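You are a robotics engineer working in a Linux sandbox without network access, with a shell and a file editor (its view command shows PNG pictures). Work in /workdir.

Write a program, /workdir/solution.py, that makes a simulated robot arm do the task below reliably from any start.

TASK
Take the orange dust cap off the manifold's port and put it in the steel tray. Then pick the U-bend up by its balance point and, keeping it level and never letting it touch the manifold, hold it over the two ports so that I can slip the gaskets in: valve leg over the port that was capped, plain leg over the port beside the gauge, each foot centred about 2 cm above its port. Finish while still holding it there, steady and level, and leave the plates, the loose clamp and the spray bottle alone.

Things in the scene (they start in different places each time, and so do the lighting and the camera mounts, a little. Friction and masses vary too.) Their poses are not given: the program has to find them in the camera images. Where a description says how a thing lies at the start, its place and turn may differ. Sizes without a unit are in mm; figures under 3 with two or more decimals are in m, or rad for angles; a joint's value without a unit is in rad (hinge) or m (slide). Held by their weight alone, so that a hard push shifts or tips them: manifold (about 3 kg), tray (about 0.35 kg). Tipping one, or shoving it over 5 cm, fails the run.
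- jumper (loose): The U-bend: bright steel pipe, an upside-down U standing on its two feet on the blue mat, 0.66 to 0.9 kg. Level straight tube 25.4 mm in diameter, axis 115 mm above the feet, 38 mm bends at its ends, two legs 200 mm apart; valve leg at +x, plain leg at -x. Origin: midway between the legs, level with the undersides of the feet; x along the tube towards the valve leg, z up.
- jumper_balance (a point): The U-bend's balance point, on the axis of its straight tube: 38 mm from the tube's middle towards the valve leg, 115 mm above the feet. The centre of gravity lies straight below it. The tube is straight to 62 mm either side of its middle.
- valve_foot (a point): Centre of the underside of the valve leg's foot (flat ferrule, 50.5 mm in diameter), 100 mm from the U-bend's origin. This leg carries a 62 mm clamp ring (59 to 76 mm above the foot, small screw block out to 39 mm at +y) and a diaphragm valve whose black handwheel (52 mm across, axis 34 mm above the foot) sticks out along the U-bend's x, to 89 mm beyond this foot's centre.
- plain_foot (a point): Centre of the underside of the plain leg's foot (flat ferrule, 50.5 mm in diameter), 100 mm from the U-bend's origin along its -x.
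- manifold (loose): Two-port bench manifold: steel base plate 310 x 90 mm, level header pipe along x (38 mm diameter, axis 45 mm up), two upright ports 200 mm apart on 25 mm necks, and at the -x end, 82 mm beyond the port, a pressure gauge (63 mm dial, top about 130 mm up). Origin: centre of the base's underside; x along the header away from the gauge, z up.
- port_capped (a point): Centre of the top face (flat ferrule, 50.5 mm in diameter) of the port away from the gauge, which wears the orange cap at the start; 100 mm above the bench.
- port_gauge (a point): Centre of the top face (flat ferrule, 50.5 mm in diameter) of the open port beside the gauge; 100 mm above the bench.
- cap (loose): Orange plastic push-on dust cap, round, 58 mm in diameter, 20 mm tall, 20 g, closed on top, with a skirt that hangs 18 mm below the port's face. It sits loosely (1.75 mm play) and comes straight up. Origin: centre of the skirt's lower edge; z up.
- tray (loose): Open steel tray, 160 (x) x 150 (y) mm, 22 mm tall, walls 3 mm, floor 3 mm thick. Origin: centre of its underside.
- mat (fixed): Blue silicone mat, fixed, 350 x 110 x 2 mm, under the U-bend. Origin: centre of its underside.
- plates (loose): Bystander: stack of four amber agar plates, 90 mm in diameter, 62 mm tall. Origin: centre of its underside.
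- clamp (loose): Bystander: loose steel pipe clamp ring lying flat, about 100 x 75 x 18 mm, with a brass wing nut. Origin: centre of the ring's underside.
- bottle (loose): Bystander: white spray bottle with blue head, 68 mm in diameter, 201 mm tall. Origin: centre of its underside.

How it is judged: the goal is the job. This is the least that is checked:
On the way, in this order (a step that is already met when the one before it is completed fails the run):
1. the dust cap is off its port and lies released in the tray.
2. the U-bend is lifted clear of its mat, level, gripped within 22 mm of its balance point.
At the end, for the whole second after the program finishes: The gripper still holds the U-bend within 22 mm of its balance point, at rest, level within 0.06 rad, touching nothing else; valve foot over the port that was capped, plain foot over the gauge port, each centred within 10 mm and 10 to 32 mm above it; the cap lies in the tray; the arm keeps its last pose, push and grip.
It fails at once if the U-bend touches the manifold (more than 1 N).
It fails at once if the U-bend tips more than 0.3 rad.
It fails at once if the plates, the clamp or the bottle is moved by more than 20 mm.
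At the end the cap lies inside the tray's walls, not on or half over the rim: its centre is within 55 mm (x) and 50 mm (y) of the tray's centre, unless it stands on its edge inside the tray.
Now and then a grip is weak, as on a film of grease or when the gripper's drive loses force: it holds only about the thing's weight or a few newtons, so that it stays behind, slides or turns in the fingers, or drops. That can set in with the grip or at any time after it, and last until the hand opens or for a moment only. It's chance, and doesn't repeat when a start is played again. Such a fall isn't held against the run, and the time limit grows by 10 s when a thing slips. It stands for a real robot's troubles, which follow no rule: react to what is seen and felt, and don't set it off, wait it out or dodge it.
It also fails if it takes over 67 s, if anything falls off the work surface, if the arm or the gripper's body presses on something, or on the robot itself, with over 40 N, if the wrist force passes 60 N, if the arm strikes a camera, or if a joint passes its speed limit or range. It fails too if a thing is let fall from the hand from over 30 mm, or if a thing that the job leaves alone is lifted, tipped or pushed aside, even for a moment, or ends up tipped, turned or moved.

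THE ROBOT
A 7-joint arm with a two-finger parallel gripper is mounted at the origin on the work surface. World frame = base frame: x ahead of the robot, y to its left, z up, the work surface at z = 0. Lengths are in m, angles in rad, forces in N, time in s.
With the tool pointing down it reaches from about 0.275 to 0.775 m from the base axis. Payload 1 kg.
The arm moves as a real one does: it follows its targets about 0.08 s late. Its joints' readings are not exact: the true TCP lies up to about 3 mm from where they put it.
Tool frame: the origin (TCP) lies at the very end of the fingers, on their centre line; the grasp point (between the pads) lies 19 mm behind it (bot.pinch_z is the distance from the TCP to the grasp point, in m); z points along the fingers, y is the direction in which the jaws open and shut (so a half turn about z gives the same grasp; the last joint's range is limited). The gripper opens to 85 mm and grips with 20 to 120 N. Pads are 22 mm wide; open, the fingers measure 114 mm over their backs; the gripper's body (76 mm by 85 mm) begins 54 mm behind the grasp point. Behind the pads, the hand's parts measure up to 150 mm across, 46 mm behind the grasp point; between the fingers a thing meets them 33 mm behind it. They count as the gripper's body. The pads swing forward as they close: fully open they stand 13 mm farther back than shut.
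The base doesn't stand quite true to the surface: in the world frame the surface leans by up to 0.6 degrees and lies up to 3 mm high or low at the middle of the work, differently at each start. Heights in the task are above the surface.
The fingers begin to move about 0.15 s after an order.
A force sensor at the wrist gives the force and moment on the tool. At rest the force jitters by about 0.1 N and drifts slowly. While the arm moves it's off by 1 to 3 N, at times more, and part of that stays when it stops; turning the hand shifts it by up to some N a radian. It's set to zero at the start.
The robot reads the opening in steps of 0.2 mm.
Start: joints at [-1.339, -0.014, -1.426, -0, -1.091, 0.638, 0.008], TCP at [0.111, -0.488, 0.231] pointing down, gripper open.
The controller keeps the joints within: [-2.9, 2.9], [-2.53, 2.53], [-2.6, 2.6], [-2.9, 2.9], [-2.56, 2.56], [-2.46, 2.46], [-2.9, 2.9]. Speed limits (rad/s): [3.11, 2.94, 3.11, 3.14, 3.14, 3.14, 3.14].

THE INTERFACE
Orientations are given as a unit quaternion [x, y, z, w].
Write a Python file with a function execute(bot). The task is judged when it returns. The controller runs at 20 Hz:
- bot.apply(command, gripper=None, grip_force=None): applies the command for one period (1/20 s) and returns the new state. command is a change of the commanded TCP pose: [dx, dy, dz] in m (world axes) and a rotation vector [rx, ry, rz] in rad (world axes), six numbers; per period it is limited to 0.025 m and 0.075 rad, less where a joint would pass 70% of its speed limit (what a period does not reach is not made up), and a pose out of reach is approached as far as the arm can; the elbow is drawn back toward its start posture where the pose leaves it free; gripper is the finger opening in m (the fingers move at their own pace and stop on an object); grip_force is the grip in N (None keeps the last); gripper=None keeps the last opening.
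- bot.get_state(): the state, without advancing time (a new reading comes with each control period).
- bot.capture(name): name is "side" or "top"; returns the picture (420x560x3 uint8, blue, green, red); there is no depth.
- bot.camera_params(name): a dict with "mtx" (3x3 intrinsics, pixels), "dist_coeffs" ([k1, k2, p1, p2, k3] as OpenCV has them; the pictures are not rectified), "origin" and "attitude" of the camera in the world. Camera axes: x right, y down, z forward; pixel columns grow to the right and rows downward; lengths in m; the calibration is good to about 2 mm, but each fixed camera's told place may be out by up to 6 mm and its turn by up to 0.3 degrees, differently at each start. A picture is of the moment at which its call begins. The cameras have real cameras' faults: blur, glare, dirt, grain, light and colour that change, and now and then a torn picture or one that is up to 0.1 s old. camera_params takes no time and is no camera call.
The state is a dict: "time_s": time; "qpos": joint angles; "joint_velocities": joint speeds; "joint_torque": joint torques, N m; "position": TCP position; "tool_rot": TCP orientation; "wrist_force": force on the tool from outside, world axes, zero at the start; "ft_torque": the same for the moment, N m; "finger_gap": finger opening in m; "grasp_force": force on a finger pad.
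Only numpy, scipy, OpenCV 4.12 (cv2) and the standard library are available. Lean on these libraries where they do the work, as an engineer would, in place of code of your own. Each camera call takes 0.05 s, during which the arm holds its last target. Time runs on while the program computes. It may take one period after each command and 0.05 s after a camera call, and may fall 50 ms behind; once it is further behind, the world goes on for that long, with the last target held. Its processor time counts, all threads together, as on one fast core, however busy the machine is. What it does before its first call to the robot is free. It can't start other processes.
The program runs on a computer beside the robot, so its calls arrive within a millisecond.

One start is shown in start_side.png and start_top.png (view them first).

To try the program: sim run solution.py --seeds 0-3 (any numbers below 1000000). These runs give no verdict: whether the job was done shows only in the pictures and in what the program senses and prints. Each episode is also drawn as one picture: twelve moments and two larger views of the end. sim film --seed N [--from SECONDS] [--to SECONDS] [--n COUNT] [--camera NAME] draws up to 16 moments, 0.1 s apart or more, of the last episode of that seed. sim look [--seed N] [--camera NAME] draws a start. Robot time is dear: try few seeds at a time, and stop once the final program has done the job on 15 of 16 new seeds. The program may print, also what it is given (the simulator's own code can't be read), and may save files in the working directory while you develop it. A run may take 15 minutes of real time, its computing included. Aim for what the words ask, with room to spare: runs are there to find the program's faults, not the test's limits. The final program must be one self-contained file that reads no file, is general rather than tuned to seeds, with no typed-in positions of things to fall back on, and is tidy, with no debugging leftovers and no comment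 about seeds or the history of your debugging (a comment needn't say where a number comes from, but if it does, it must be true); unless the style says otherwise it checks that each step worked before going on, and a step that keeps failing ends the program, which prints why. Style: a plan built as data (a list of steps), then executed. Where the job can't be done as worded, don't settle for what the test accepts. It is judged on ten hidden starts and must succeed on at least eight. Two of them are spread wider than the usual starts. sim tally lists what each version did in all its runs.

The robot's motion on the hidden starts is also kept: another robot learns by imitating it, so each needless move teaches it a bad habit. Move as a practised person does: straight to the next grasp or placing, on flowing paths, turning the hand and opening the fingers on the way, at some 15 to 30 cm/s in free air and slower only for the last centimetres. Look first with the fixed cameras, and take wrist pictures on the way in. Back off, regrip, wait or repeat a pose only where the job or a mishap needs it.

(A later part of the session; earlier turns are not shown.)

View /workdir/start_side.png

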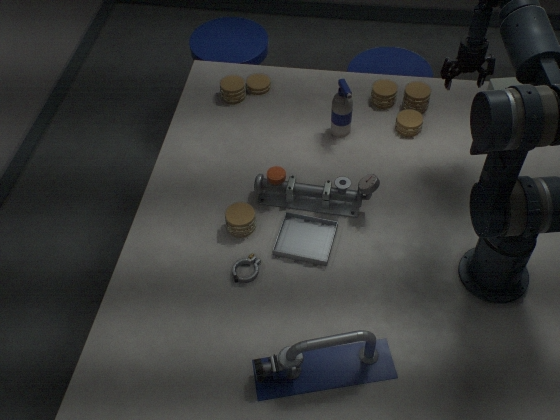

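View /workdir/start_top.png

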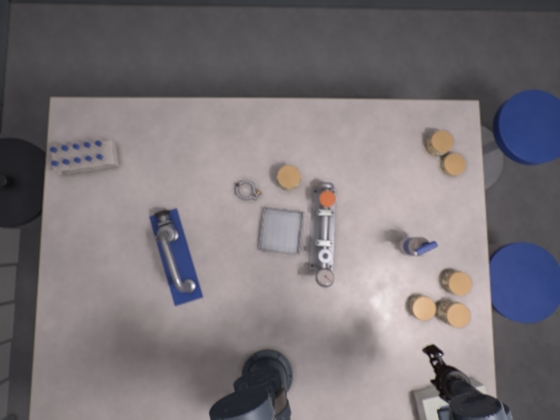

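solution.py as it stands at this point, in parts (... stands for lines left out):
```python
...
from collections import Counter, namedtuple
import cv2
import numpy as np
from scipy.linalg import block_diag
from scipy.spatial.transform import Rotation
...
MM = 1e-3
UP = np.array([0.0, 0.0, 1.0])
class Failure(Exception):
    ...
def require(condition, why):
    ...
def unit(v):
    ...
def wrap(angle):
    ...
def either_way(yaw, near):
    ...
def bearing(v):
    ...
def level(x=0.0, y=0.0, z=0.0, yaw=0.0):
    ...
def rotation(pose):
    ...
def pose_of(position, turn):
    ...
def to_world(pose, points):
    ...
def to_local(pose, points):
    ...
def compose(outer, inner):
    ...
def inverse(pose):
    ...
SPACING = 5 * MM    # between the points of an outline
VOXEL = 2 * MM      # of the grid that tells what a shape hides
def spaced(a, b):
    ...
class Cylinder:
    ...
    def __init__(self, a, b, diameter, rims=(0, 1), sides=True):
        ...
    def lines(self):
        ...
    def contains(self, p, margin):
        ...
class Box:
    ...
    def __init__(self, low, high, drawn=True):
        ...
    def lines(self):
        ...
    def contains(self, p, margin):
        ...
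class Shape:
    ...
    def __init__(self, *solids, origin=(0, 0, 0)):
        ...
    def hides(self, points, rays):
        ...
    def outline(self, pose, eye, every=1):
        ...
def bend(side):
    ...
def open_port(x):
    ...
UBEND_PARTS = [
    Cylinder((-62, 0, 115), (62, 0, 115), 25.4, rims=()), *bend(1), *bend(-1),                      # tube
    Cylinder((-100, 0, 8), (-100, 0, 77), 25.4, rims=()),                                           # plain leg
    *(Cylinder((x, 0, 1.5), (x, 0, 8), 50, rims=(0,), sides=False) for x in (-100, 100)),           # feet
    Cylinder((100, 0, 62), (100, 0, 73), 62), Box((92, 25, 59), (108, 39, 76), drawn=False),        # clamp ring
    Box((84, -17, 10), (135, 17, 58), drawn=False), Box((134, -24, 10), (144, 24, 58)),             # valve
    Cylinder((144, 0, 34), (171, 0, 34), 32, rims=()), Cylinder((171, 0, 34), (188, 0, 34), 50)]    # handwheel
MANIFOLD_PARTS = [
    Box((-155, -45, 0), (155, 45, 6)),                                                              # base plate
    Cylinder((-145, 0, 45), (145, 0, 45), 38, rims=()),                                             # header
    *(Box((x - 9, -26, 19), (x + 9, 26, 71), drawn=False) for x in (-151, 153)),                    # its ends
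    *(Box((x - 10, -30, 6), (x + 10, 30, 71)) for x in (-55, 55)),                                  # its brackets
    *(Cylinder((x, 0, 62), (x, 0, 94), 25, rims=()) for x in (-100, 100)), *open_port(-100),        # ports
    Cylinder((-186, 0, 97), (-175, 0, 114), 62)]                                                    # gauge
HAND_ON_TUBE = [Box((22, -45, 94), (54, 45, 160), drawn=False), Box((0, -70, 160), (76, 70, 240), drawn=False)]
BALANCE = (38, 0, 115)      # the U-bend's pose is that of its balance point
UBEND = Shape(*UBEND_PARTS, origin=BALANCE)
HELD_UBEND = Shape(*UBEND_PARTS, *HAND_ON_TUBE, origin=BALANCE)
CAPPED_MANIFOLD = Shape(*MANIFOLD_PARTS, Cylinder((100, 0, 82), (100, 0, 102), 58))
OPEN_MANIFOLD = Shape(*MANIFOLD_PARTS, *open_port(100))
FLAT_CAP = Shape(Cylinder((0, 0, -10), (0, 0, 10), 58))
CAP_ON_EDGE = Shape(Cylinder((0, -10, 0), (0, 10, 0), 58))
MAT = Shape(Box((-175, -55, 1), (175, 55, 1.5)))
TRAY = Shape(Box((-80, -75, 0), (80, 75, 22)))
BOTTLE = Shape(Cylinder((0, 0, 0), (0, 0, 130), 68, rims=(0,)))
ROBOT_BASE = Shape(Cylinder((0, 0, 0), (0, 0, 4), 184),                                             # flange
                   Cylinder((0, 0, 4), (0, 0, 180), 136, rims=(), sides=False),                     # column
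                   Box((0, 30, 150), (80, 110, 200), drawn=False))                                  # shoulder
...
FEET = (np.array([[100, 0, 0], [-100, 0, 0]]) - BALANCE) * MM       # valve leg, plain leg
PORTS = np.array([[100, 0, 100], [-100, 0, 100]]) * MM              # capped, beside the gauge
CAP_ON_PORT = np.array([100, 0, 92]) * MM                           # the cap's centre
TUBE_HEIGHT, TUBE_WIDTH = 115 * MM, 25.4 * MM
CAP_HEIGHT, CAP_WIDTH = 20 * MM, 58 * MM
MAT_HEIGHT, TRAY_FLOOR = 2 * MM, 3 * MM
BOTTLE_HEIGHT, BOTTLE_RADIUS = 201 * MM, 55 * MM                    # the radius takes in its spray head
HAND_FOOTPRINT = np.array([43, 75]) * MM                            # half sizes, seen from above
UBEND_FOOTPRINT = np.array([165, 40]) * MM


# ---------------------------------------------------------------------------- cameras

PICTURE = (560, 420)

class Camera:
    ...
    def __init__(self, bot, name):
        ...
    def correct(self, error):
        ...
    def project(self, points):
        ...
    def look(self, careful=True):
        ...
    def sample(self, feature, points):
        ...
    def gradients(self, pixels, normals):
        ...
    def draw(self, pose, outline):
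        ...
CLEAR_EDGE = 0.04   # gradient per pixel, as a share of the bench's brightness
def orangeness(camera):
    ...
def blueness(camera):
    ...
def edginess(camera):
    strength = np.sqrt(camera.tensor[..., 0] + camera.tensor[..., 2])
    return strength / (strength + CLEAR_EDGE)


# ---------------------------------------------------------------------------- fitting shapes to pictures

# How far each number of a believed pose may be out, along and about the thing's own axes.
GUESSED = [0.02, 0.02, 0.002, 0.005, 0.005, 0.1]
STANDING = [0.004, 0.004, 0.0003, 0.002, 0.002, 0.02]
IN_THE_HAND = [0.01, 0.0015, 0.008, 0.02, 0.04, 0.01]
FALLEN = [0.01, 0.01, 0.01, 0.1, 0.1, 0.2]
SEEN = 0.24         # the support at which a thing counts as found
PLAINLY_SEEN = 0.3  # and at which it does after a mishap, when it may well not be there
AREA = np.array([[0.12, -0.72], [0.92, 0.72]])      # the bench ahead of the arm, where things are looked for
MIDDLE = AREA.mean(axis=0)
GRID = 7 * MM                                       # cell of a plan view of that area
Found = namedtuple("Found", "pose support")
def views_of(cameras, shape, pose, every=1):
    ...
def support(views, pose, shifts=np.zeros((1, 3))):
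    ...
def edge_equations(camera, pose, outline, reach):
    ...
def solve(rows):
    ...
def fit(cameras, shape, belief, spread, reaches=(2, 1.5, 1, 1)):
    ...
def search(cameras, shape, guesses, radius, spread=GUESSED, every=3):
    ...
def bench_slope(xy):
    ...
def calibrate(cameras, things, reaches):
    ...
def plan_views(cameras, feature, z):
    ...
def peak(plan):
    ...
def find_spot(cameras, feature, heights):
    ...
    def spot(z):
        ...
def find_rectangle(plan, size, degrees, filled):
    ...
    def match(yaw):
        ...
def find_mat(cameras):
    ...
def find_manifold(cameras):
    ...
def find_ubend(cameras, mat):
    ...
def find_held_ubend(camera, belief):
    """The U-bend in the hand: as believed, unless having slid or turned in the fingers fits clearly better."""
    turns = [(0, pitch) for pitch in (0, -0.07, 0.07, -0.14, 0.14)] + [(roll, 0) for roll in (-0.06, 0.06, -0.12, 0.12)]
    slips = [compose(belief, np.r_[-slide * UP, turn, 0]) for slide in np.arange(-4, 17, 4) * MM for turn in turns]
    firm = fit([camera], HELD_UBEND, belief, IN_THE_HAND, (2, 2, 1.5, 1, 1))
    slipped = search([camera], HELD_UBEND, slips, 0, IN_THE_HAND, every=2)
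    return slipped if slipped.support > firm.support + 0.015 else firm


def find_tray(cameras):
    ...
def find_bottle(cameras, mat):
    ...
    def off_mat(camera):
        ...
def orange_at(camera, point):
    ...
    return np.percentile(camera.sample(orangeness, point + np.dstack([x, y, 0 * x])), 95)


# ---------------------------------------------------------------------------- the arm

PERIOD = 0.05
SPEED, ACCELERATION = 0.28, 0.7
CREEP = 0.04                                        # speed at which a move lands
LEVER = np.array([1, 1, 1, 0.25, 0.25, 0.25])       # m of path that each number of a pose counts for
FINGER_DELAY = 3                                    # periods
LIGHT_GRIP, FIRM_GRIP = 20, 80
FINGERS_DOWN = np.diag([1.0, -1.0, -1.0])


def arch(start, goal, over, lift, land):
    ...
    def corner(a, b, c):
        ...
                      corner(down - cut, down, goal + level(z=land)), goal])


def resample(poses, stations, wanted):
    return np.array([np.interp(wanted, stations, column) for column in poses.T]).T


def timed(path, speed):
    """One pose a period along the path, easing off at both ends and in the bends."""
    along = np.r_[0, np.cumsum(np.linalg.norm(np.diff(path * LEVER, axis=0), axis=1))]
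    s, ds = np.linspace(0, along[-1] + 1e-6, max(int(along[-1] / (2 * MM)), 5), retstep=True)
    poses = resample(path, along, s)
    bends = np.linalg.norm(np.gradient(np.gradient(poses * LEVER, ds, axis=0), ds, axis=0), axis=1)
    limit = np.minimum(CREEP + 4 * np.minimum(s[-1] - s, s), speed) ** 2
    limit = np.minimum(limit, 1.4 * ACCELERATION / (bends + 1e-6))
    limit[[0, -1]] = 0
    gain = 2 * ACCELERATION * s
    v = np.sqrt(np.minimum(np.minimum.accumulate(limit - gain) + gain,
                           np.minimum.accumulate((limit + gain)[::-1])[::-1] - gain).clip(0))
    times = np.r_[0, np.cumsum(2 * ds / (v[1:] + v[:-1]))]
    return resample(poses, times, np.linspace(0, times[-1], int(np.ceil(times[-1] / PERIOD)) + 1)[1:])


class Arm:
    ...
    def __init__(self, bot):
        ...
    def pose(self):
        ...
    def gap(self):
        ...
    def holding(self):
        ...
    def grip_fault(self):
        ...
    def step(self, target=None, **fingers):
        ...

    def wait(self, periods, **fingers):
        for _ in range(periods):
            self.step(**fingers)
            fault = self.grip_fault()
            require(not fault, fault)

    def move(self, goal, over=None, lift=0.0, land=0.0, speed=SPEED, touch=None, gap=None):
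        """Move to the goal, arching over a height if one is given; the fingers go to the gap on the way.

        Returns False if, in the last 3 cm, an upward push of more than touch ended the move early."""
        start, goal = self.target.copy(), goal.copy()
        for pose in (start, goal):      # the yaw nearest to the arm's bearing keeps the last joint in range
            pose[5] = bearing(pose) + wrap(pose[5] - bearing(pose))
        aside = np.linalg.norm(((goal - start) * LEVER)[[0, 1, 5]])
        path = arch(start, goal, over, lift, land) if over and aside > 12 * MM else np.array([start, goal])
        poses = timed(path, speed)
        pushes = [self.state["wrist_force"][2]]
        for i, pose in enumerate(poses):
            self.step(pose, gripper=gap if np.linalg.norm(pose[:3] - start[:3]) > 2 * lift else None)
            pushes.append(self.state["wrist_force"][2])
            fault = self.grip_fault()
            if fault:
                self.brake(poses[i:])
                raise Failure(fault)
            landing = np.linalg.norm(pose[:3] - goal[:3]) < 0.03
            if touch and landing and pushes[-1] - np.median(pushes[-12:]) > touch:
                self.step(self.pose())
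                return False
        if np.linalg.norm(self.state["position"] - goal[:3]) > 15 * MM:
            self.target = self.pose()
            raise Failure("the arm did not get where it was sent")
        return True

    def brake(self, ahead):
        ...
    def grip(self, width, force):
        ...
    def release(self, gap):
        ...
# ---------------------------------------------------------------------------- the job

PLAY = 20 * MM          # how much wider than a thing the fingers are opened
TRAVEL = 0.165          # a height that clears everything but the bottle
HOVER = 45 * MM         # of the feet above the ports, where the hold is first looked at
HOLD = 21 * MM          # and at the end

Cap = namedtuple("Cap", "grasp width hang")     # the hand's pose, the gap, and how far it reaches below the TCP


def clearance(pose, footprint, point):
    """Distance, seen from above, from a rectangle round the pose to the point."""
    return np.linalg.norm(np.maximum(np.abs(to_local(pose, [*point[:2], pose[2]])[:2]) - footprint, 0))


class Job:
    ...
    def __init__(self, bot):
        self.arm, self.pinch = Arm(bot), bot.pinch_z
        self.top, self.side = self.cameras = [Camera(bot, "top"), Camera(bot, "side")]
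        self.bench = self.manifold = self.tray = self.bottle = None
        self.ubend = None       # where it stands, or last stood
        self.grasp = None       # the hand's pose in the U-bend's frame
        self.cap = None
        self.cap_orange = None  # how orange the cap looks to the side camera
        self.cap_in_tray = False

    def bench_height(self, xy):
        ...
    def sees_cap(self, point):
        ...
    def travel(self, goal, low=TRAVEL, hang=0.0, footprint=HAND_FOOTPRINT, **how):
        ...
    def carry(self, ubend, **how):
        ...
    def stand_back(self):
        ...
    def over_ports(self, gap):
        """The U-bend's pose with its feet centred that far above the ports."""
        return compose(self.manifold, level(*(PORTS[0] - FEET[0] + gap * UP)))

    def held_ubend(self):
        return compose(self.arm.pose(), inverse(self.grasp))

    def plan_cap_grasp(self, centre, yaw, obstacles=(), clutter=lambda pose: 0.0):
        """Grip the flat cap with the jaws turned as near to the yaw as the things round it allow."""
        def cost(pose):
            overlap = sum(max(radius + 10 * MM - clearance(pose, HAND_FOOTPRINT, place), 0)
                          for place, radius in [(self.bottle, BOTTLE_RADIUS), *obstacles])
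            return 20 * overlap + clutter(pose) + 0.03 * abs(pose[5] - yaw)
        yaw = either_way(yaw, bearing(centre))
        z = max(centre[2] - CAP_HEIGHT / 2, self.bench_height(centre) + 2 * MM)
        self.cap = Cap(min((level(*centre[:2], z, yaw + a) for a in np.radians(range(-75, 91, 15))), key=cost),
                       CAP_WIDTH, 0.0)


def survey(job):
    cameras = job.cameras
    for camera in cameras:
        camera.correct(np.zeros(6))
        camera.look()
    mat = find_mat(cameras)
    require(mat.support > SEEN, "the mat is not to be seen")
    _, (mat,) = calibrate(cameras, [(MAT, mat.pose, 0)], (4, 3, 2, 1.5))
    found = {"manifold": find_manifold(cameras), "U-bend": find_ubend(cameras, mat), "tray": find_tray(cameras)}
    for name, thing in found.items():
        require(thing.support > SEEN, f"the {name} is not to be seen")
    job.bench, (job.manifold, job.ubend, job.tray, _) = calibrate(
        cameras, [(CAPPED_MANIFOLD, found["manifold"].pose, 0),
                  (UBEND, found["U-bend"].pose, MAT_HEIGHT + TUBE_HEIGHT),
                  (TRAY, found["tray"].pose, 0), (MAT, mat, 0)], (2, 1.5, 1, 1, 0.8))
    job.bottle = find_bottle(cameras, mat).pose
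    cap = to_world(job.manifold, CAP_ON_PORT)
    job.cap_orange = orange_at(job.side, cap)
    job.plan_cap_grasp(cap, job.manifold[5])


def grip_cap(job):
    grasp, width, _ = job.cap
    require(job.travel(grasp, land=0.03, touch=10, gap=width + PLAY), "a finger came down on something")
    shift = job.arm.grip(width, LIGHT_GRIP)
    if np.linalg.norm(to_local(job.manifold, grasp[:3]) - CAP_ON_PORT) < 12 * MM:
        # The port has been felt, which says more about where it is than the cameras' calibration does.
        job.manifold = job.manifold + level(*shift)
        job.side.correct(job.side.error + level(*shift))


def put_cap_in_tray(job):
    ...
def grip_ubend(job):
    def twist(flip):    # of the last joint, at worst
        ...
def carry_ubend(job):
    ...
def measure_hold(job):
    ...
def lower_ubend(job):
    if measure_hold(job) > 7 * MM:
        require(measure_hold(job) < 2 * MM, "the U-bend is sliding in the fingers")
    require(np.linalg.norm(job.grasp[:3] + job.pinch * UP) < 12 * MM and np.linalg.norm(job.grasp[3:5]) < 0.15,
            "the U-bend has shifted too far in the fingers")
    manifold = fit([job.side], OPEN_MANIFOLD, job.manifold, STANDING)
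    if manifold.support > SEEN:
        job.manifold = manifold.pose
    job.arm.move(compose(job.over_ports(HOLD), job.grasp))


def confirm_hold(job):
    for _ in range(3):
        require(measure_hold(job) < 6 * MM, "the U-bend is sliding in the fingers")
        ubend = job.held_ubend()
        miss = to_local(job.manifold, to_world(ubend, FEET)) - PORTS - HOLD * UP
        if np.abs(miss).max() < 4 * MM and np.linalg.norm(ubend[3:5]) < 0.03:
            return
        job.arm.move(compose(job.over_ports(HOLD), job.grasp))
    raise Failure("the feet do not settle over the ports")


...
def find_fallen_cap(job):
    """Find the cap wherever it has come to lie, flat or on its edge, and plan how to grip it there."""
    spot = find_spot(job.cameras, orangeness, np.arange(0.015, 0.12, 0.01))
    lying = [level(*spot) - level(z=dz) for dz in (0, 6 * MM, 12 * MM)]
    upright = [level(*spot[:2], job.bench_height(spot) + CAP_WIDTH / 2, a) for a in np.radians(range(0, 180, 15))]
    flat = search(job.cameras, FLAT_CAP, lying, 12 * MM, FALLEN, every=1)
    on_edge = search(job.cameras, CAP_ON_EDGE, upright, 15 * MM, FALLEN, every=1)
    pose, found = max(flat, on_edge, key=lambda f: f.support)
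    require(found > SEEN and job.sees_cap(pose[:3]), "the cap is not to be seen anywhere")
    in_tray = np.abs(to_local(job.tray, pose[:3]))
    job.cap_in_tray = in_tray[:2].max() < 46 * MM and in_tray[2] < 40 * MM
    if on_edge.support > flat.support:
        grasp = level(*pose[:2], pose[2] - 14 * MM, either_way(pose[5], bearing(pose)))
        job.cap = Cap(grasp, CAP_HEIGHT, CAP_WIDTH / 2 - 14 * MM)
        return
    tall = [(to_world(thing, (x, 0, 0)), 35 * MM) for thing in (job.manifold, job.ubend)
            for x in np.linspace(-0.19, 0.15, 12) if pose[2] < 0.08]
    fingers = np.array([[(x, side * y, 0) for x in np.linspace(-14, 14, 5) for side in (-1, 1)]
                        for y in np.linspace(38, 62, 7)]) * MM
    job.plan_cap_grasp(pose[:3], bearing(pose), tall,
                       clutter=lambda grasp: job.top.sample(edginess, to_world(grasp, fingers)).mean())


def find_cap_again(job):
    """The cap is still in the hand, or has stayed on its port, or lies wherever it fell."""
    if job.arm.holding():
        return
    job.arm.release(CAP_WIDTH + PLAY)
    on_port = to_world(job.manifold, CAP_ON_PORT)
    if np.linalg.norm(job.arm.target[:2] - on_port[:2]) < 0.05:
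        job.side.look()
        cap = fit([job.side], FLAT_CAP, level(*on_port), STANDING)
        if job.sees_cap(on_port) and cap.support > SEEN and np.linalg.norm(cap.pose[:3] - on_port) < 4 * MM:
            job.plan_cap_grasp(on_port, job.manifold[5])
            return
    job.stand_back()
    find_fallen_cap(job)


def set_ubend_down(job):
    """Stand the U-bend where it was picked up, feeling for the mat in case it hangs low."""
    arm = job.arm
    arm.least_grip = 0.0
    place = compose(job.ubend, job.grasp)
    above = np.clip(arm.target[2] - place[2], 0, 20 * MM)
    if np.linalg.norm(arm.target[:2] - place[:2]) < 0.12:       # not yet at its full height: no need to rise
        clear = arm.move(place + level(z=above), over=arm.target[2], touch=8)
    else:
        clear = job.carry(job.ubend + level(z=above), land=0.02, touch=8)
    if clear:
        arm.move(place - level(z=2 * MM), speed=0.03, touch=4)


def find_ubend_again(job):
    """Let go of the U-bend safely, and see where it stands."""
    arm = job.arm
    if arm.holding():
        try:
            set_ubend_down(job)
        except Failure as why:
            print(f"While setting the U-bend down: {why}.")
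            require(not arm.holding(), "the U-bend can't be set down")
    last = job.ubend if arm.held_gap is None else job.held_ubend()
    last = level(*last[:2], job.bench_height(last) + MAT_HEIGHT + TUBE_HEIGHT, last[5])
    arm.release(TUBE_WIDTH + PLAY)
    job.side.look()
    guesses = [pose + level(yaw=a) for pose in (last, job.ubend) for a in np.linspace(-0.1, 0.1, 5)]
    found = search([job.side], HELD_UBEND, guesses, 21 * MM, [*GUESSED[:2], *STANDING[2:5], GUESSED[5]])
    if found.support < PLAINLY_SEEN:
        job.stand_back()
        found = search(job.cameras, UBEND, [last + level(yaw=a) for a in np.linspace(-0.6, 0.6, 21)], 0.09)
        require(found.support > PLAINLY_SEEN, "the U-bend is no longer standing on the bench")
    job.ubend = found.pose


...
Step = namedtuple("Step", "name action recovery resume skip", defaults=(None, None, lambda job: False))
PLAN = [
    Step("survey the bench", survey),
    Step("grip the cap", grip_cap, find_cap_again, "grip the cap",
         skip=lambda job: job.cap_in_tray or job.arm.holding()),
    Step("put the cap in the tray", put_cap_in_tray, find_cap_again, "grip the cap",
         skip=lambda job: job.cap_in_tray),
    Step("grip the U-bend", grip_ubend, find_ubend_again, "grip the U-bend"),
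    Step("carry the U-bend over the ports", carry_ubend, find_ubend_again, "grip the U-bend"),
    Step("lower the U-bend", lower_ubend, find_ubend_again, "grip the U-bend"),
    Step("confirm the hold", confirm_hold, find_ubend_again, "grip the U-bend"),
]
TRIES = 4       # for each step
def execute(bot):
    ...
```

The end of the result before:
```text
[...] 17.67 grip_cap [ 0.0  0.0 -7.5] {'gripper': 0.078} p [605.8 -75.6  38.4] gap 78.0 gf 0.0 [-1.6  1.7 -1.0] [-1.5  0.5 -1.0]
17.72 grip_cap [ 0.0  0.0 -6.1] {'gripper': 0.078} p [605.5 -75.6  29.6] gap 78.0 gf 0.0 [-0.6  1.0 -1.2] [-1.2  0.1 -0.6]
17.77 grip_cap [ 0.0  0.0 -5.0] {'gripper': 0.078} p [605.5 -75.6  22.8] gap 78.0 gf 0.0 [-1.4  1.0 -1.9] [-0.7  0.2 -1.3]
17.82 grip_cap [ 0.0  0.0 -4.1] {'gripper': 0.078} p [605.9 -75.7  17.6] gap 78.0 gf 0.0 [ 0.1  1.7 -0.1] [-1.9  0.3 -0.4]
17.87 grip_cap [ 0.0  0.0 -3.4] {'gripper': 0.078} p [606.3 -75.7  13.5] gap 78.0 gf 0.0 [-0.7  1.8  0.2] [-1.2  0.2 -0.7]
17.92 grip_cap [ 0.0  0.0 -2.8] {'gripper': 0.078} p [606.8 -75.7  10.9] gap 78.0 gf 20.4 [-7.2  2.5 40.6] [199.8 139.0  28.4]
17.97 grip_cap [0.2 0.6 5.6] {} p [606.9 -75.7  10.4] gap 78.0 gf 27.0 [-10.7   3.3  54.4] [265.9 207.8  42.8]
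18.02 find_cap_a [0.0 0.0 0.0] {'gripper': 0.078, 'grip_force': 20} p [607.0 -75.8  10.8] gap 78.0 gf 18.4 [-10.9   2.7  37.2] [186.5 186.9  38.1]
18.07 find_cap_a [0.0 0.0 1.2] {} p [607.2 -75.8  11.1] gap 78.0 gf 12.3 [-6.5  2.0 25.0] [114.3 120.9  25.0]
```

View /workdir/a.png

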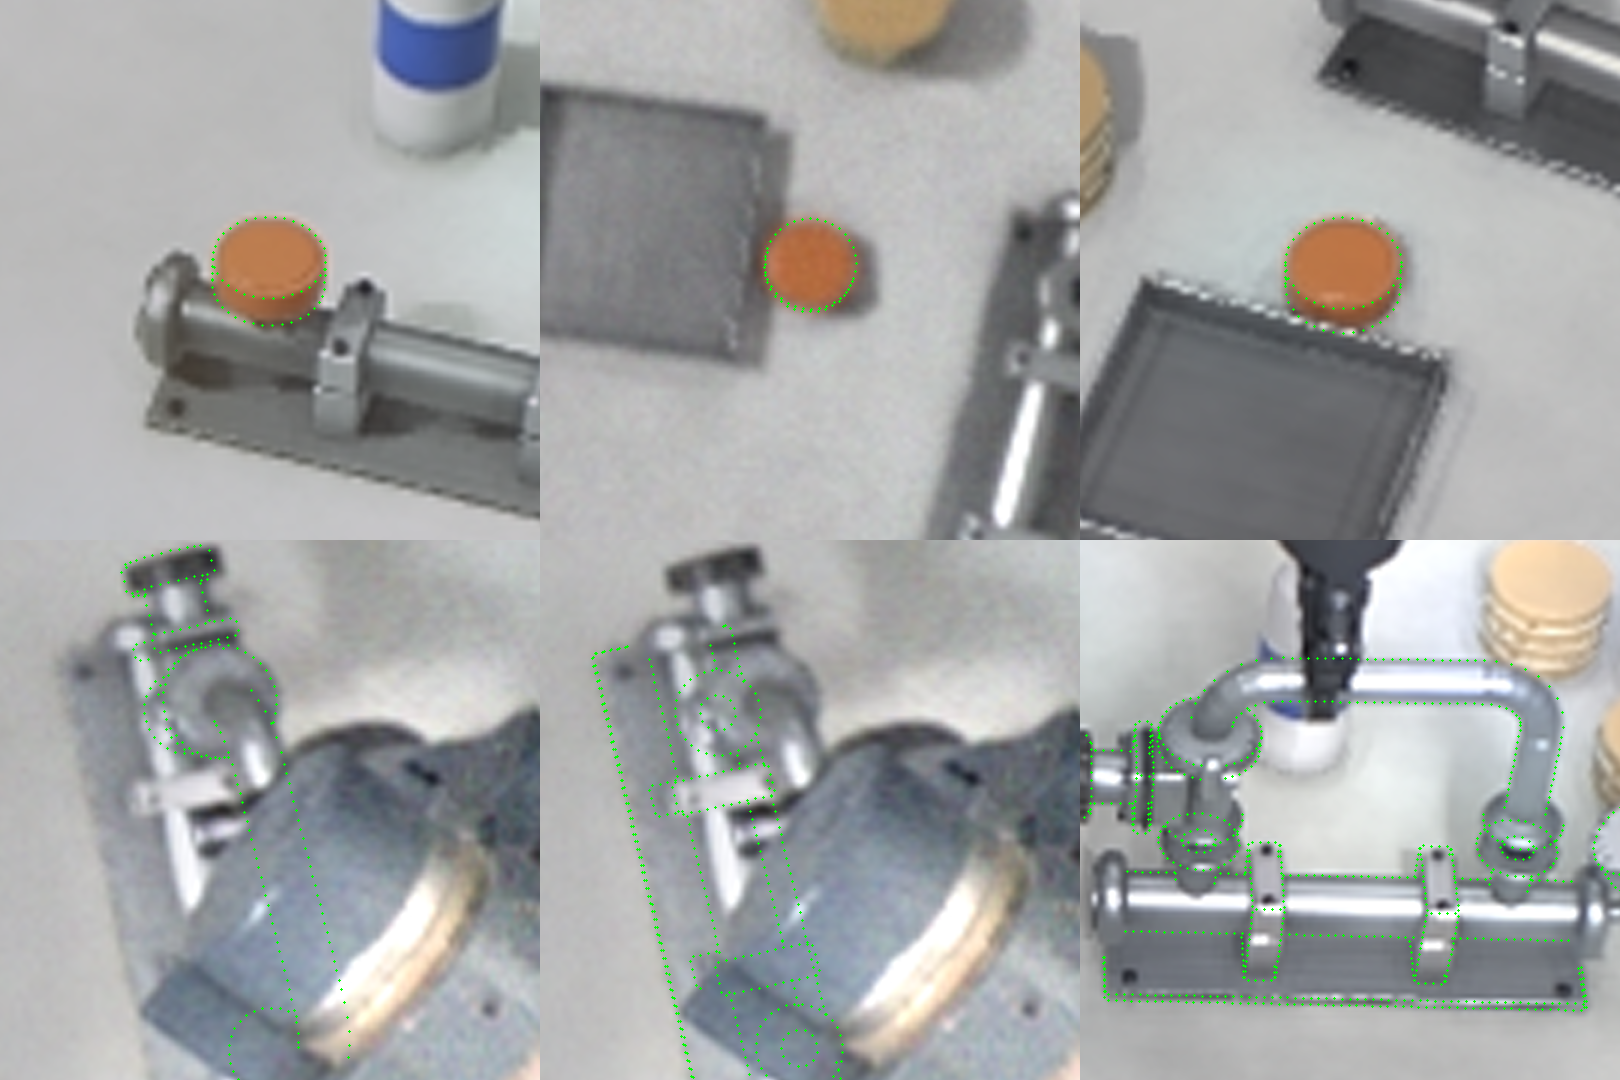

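```bash
cd /workdir; python3 - <<'E'
s=open('solution.py').read()
def rep(a,b):
    global s
    assert s.count(a)==1,(a,s.count(a)); s=s.replace(a,b)
def cut(a,b,new):
    global s
    i=s.index(a); j=s.index(b,i); s=s[:i]+new+s[j:]
rep("firm.support + 0.015","firm.support + 0.02")
rep('''def timed(path, speed):
    """One pose a period along the path, easing off at both ends and in the bends."""''','''def timed(path, feel):
    """One pose a period along the path, easing off at both ends and in the bends, and creeping the last feel."""''')
rep("    limit = np.minimum(CREEP + 4 * np.minimum(s[-1] - s, s), speed) ** 2\n","    limit = np.minimum(CREEP + 4 * np.minimum(s[-1] - s - feel, s).clip(0), SPEED) ** 2\n")
rep("CREEP = 0.04 ","CREEP = 0.035")
rep("land=0.0, speed=SPEED, touch=None","land=0.0, feel=0.0, touch=None")
rep("timed(path, speed)","timed(path, feel)")
rep("UBEND_FOOTPRINT = np","FINGERS_FOOTPRINT = np.array([12, 57]) * MM\nUBEND_FOOTPRINT = np")
rep('''Cap = namedtuple("Cap", "grasp width hang")     # the hand's pose, the gap, and how far it reaches below the TCP''',
'''# How to grip the cap: the hand's pose, the cap's width and reach below the TCP, and the last stretch to creep.
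Cap = namedtuple("Cap", "grasp width hang feel")''')
cut("def clearance(","class Job",'''def clearance(pose, footprint, points):
    """Distance, seen from above, from a rectangle round the pose to the nearest of the points."""
    offsets = to_local(level(*pose[:2], yaw=pose[5]), np.atleast_2d(points))[:, :2]
    return np.linalg.norm(np.maximum(np.abs(offsets) - footprint, 0), axis=1).min()


''')
cut("    def plan_cap_grasp","def survey",'''    def cap_grasp(self, centre, yaw, obstacles=(), clutter=lambda pose: 0.0):
        """The hand's pose on the flat cap, turned as near to the yaw as the things round it allow.

        An obstacle is (the footprint that must keep clear of it, its points, by how much)."""
        def cost(pose):
            overlap = sum(max(room - clearance(pose, footprint, points), 0) for footprint, points, room
                          in [(HAND_FOOTPRINT, self.bottle, BOTTLE_RADIUS + 10 * MM), *obstacles])
            return 50 * overlap + clutter(pose) + 0.03 * abs(pose[5] - yaw)
        yaw = either_way(yaw, bearing(centre))
        z = max(centre[2] - CAP_HEIGHT / 2, self.bench_height(centre) + 2 * MM)
        return min((level(*centre[:2], z, yaw + a) for a in np.radians(range(-75, 91, 15))), key=cost)

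    def aim_at_cap_on_port(self):
        self.cap = Cap(self.cap_grasp(to_world(self.manifold, CAP_ON_PORT), self.manifold[5]), CAP_WIDTH, 0.0, 0.0)


''')
rep('''find_bottle(cameras, mat).pose
    cap = to_world(job.manifold, CAP_ON_PORT)
    job.cap_orange = orange_at(job.side, cap)
    job.plan_cap_grasp(cap, job.manifold[5])''','''find_bottle(cameras, mat).pose[:3]
    job.cap_orange = orange_at(job.side, to_world(job.manifold, CAP_ON_PORT))
    job.aim_at_cap_on_port()''')
rep('''    grasp, width, _ = job.cap
    require(job.travel(grasp, land=0.03, touch=10, gap=width + PLAY), "a finger came down on something")''','''    grasp, width, _, feel = job.cap
    require(job.travel(grasp, land=0.03, feel=feel, touch=10, gap=width + PLAY), "a finger came down on something")''')
rep("    if np.linalg.norm(to_local(job.manifold, grasp[:3]) - CAP_ON_PORT) < 12 * MM:","    if not feel:")
rep("    if not feel:","    if np.linalg.norm(to_local(job.manifold, grasp[:3] + CAP_HEIGHT / 2 * UP) - CAP_ON_PORT) < 2 * MM:")
cut("    if measure_hold(job) > 7 * MM:","    manifold = fit([job.side], OPEN",'''    # An offset that a fresh grip doesn't cure is the cameras' own, so more is allowed then.
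    require(measure_hold(job) < (16 if job.regripped else 9) * MM, "it has shifted in the fingers")
''')
rep('''        self.cap_in_tray = False
''','''        self.cap_in_tray = self.regripped = False
''')
rep('''    job.ubend = found.pose
''','''    job.ubend, job.regripped = found.pose, True
''')
rep('"the U-bend is sliding in the fingers"','"it is sliding in the fingers"')
cut("    if on_edge.support > flat.support:","def set_ubend_down",'''    if on_edge.support > flat.support:
        grasp = level(*pose[:2], pose[2] - 14 * MM, either_way(pose[5], bearing(pose)))
        job.cap = Cap(grasp, CAP_HEIGHT, CAP_WIDTH / 2 - 14 * MM, 25 * MM)
        return
    spine = np.linspace((-0.19, 0, 0), (0.15, 0, 0), 35)
    obstacles = [(FINGERS_FOOTPRINT, to_world(job.tray, TRAY.points), 15 * MM),
                 (HAND_FOOTPRINT, to_world(job.manifold, spine), 45 * MM),
                 (HAND_FOOTPRINT, to_world(job.ubend, spine), 45 * MM)]
    fingers = np.array([[(x, side * y, 0) for x in np.linspace(-16, 16, 7) for side in (-1, 1)]
                        for y in np.linspace(40, 64, 7)]) * MM
    grasp = job.cap_grasp(pose[:3], bearing(pose), obstacles if pose[2] < 0.08 else (),
                          clutter=lambda hand: job.top.sample(busyness, to_world(hand, fingers)).mean())
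    job.cap = Cap(grasp, CAP_WIDTH, 0.0, 25 * MM)


def find_cap_again(job):
    """The cap is still in the hand, or has stayed on its port, or lies wherever it fell."""
    if job.arm.holding():
        return
    job.arm.release(CAP_WIDTH + PLAY)
    job.side.look()
    on_port = to_world(job.manifold, CAP_ON_PORT)
    cap = fit([job.side], FLAT_CAP, level(*on_port), STANDING)
    if job.sees_cap(on_port) and cap.support > PLAINLY_SEEN and np.linalg.norm(cap.pose[:3] - on_port) < 4 * MM:
        job.aim_at_cap_on_port()
    else:
        job.stand_back()
        find_fallen_cap(job)


''')
cut("    place = compose(job.ubend, job.grasp)\n    above","def find_ubend_again",'''    ubend, landing = job.ubend - level(z=MM), dict(land=25 * MM, feel=25 * MM, touch=7)
    if np.linalg.norm(job.held_ubend()[:2] - ubend[:2]) < 0.12:     # not yet at its full height: no need to rise
        arm.move(compose(ubend, job.grasp), over=arm.target[2], **landing)
    else:
        job.carry(ubend, **landing)


''')
rep('''    return strength / (strength + CLEAR_EDGE)
''','''    return strength / (strength + CLEAR_EDGE)


def busyness(camera):
    """Low on the bare bench; high on edges and on coloured things."""
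    return edginess(camera) + np.ptp(camera.image, axis=2)
''')
open('solution.py','w').write(s)
E
cat > truth.py <<'E'
def AFTER(job,r):
    """Accuracy check: lower until the feet touch the ports, let go, and look with both cameras."""
    arm=job.arm; r.tag='truth'; arm.least_grip=0; arm.wait(10); z0=arm.state['position'][2]; f0=arm.state['wrist_force'][2]
    print('  believed gap',(to_local(job.manifold,to_world(job.held_ubend(),FEET))-PORTS)[:,2]*1e3)
    for i in range(90):
        arm.step(arm.target-level(z=.0014 if i<8 else .0004))
        if i>12 and arm.state['wrist_force'][2]-f0>2.5: break
    print('  first touch after %.1f mm'%((z0-arm.state['position'][2])*1e3))
    b=job.held_ubend(); arm.wait(4); arm.release(.06); arm.wait(4)
    job.top.correct(job.top.error+job.side.error-LOG['survey']['err'][1])
    arm.move(arm.target+level(z=.08)); arm.move(level(.4,.3,.3,0),over=.3)
    for c in job.cameras: c.look()
    u0=job.over_ports(0)
    for c in job.cameras:
        m=fit([c],OPEN_MANIFOLD,job.manifold,STANDING); u=search([c],UBEND,[u0],.009,[.01,.01,.0003,.003,.003,.05])
        print('  ',c.name,'feet on ports',((to_local(m.pose,to_world(u.pose,FEET))-PORTS)*1e3).ravel(),'%.2f %.2f'%(m.support,u.support))
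E
for m in cap_stay cap_drop cap_drop2 ub_drop ub_slack; do python3 -c "print(open('faults.py').read()%'$m')" > f.py; cat solution.py f.py after.py harness.py > run_$m.py; done
cat solution.py truth.py harness.py > run_truth.py
sim run run_cap_drop.py --seeds 2;  sim run run_cap_stay.py --seeds 3; sim run run_ub_drop.py --seeds 4; sim run run_truth.py --seeds 9
```

```text
seed 2: ran (27.53 s, 0.33 s of it while the program computed)
  peaks (forces smoothed over 0.04 s; joint_speed as a share of its limit): {'wrist_N': 21.1, 'joint_speed': 0.36}
  printed:
      grip 57.4 gf 20 shift 0.0
    Could not put the cap in the tray: it has slipped out of the fingers.
      grip 56.7 gf 21 shift 0.0
      grip 23.3 gf 78 shift 0.0
      hold moved 1.7 grasp [ 0.8  0.1 -1.3 -3.2 -1.2  1.3] feet [-0.4  0.4 48.2 -0.4  0.5 47.9] tilt 0.008 sup 0.45
      hold moved 1.2 grasp [ 0.2  0.3 -1.7  0.3  0.8  2.5] feet [ 0.6 -0.8 21.4  0.6 -0.5 21.0] tilt 0.003 sup 0.45
    The cap is in the tray and the U-bend is held over the ports.
      manifold moved [-0.7 -0.4 -0.0  0.0 -0.1 -2.1]
      survey@0.0 grip_cap@0.5 put_cap_in_tray@4.3 find_cap_again@5.9 grip_cap@9.7 put_cap_in_tray@14.5 grip_ubend@17.0 carry_ubend@21.6 lower_ubend@24.8 confirm_hold@25.6 end@25.9 log/219601989.pkl
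      top camera: valve offset from belief [-1.5  0.0  0.0] sup 0.37
seed 2 drawn, picture: /workdir/pics/film_54_2.png
1 run
seed 3: ran (27.01 s, 0.41 s of it while the program computed)
  peaks (forces smoothed over 0.04 s; joint_speed as a share of its limit): {'wrist_N': 20.26, 'joint_speed': 0.24}
  printed:
      grip 57.2 gf 21 shift 0.0
    Could not put the cap in the tray: it has slipped out of the fingers.
      grip 57.6 gf 21 shift 3.1
      grip 23.3 gf 78 shift 1.6
      hold moved 3.2 grasp [ 0.4  0.3 -3.0 -0.0  3.6  0.0] feet [ 0.4 -0.2 50.4  0.4 -0.4 49.3] tilt 0.008 sup 0.48
      hold moved 0.5 grasp [ 0.4  0.6 -2.7  0.7  2.5 -0.4] feet [ 0.1 -0.2 20.7  0.1 -0.2 20.6] tilt 0.003 sup 0.48
    The cap is in the tray and the U-bend is held over the ports.
      manifold moved [ 0.2 -0.8  0.0  0.1 -0.1 -2.6]
      survey@0.0 grip_cap@0.6 put_cap_in_tray@4.6 find_cap_again@5.8 grip_cap@9.9 put_cap_in_tray@14.1 grip_ubend@16.8 carry_ubend@20.5 lower_ubend@24.2 confirm_hold@25.1 end@25.4 log/219732077.pkl
      top camera: valve offset from belief [-1.3 -1.2  0.0] sup 0.37
seed 3 drawn, picture: /workdir/pics/film_55_3.png
1 run
seed 4: ran (23.92 s, 0.47 s of it while the program computed)
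  peaks (forces smoothed over 0.04 s; joint_speed as a share of its limit): {'wrist_N': 17.48, 'joint_speed': 0.19}
  printed:
      grip 58.1 gf 21 shift 0.0
      grip 23.5 gf 78 shift 0.0
    Could not carry the U-bend over the ports: it has slipped out of the fingers.
      grip 23.5 gf 78 shift 0.0
      hold moved 2.5 grasp [ -0.7   0.3   1.4   6.8 -12.9   1.8] feet [-0.2 -1.1 44.7 -0.2 -0.9 47.0] tilt 0.015 sup 0.43
      hold moved 0.8 grasp [ -0.9   0.4   1.7   9.1 -17.2   2.3] feet [-0.3 -0.8 20.5 -0.3 -0.7 21.3] tilt 0.006 sup 0.42
    The cap is in the tray and the U-bend is held over the ports.
      manifold moved [ 0.2  0.2 -0.0 -0.0  0.0  0.7]
      survey@0.0 grip_cap@0.5 put_cap_in_tray@4.4 grip_ubend@7.1 carry_ubend@10.2 find_ubend_again@11.5 grip_ubend@14.7 carry_ubend@18.1 lower_ubend@21.2 confirm_hold@22.0 end@22.3 log/219887688.pkl
      top camera: valve offset from belief [-1.9 -1.8 -0.0] sup 0.34
seed 4 drawn, picture: /workdir/pics/film_56_4.png
1 run
seed 9: ran (24.26 s, 0.31 s of it while the program computed)
  peaks (forces smoothed over 0.04 s; joint_speed as a share of its limit): {'wrist_N': 8.69, 'joint_speed': 0.24}
  printed:
      grip 58.1 gf 21 shift -2.9
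      grip 23.3 gf 78 shift -1.9
      hold moved 2.6 grasp [-0.9  0.3 -1.6  3.0 -5.5 -3.7] feet [ 0.9 -0.3 48.4  0.9 -1.2 49.0] tilt 0.008 sup 0.42
      hold moved 0.9 grasp [-0.3  0.6 -2.2  3.7 -4.7 -5.5] feet [-0.9 -0.6 21.8 -0.9 -0.9 21.6] tilt 0.004 sup 0.42
    The cap is in the tray and the U-bend is held over the ports.
      manifold moved [ 0.9 -3.2  0.0  0.1  0.2  7.3]
      survey@0.0 grip_cap@0.6 put_cap_in_tray@4.4 grip_ubend@7.5 carry_ubend@10.8 lower_ubend@14.5 confirm_hold@15.4 end@15.7 log/220028764.pkl
      believed gap [21.8 21.5]
      first touch after 20.0 mm
       top feet on ports [-2.0 -6.9  0.0 -2.0 -7.0 -0.0] 0.26 0.41
       side feet on ports [-1.7 -1.4 -0.0 -1.6 -5.0  0.0] 0.17 0.35
seed 9 drawn, picture: /workdir/pics/film_57_9.png
1 run
```

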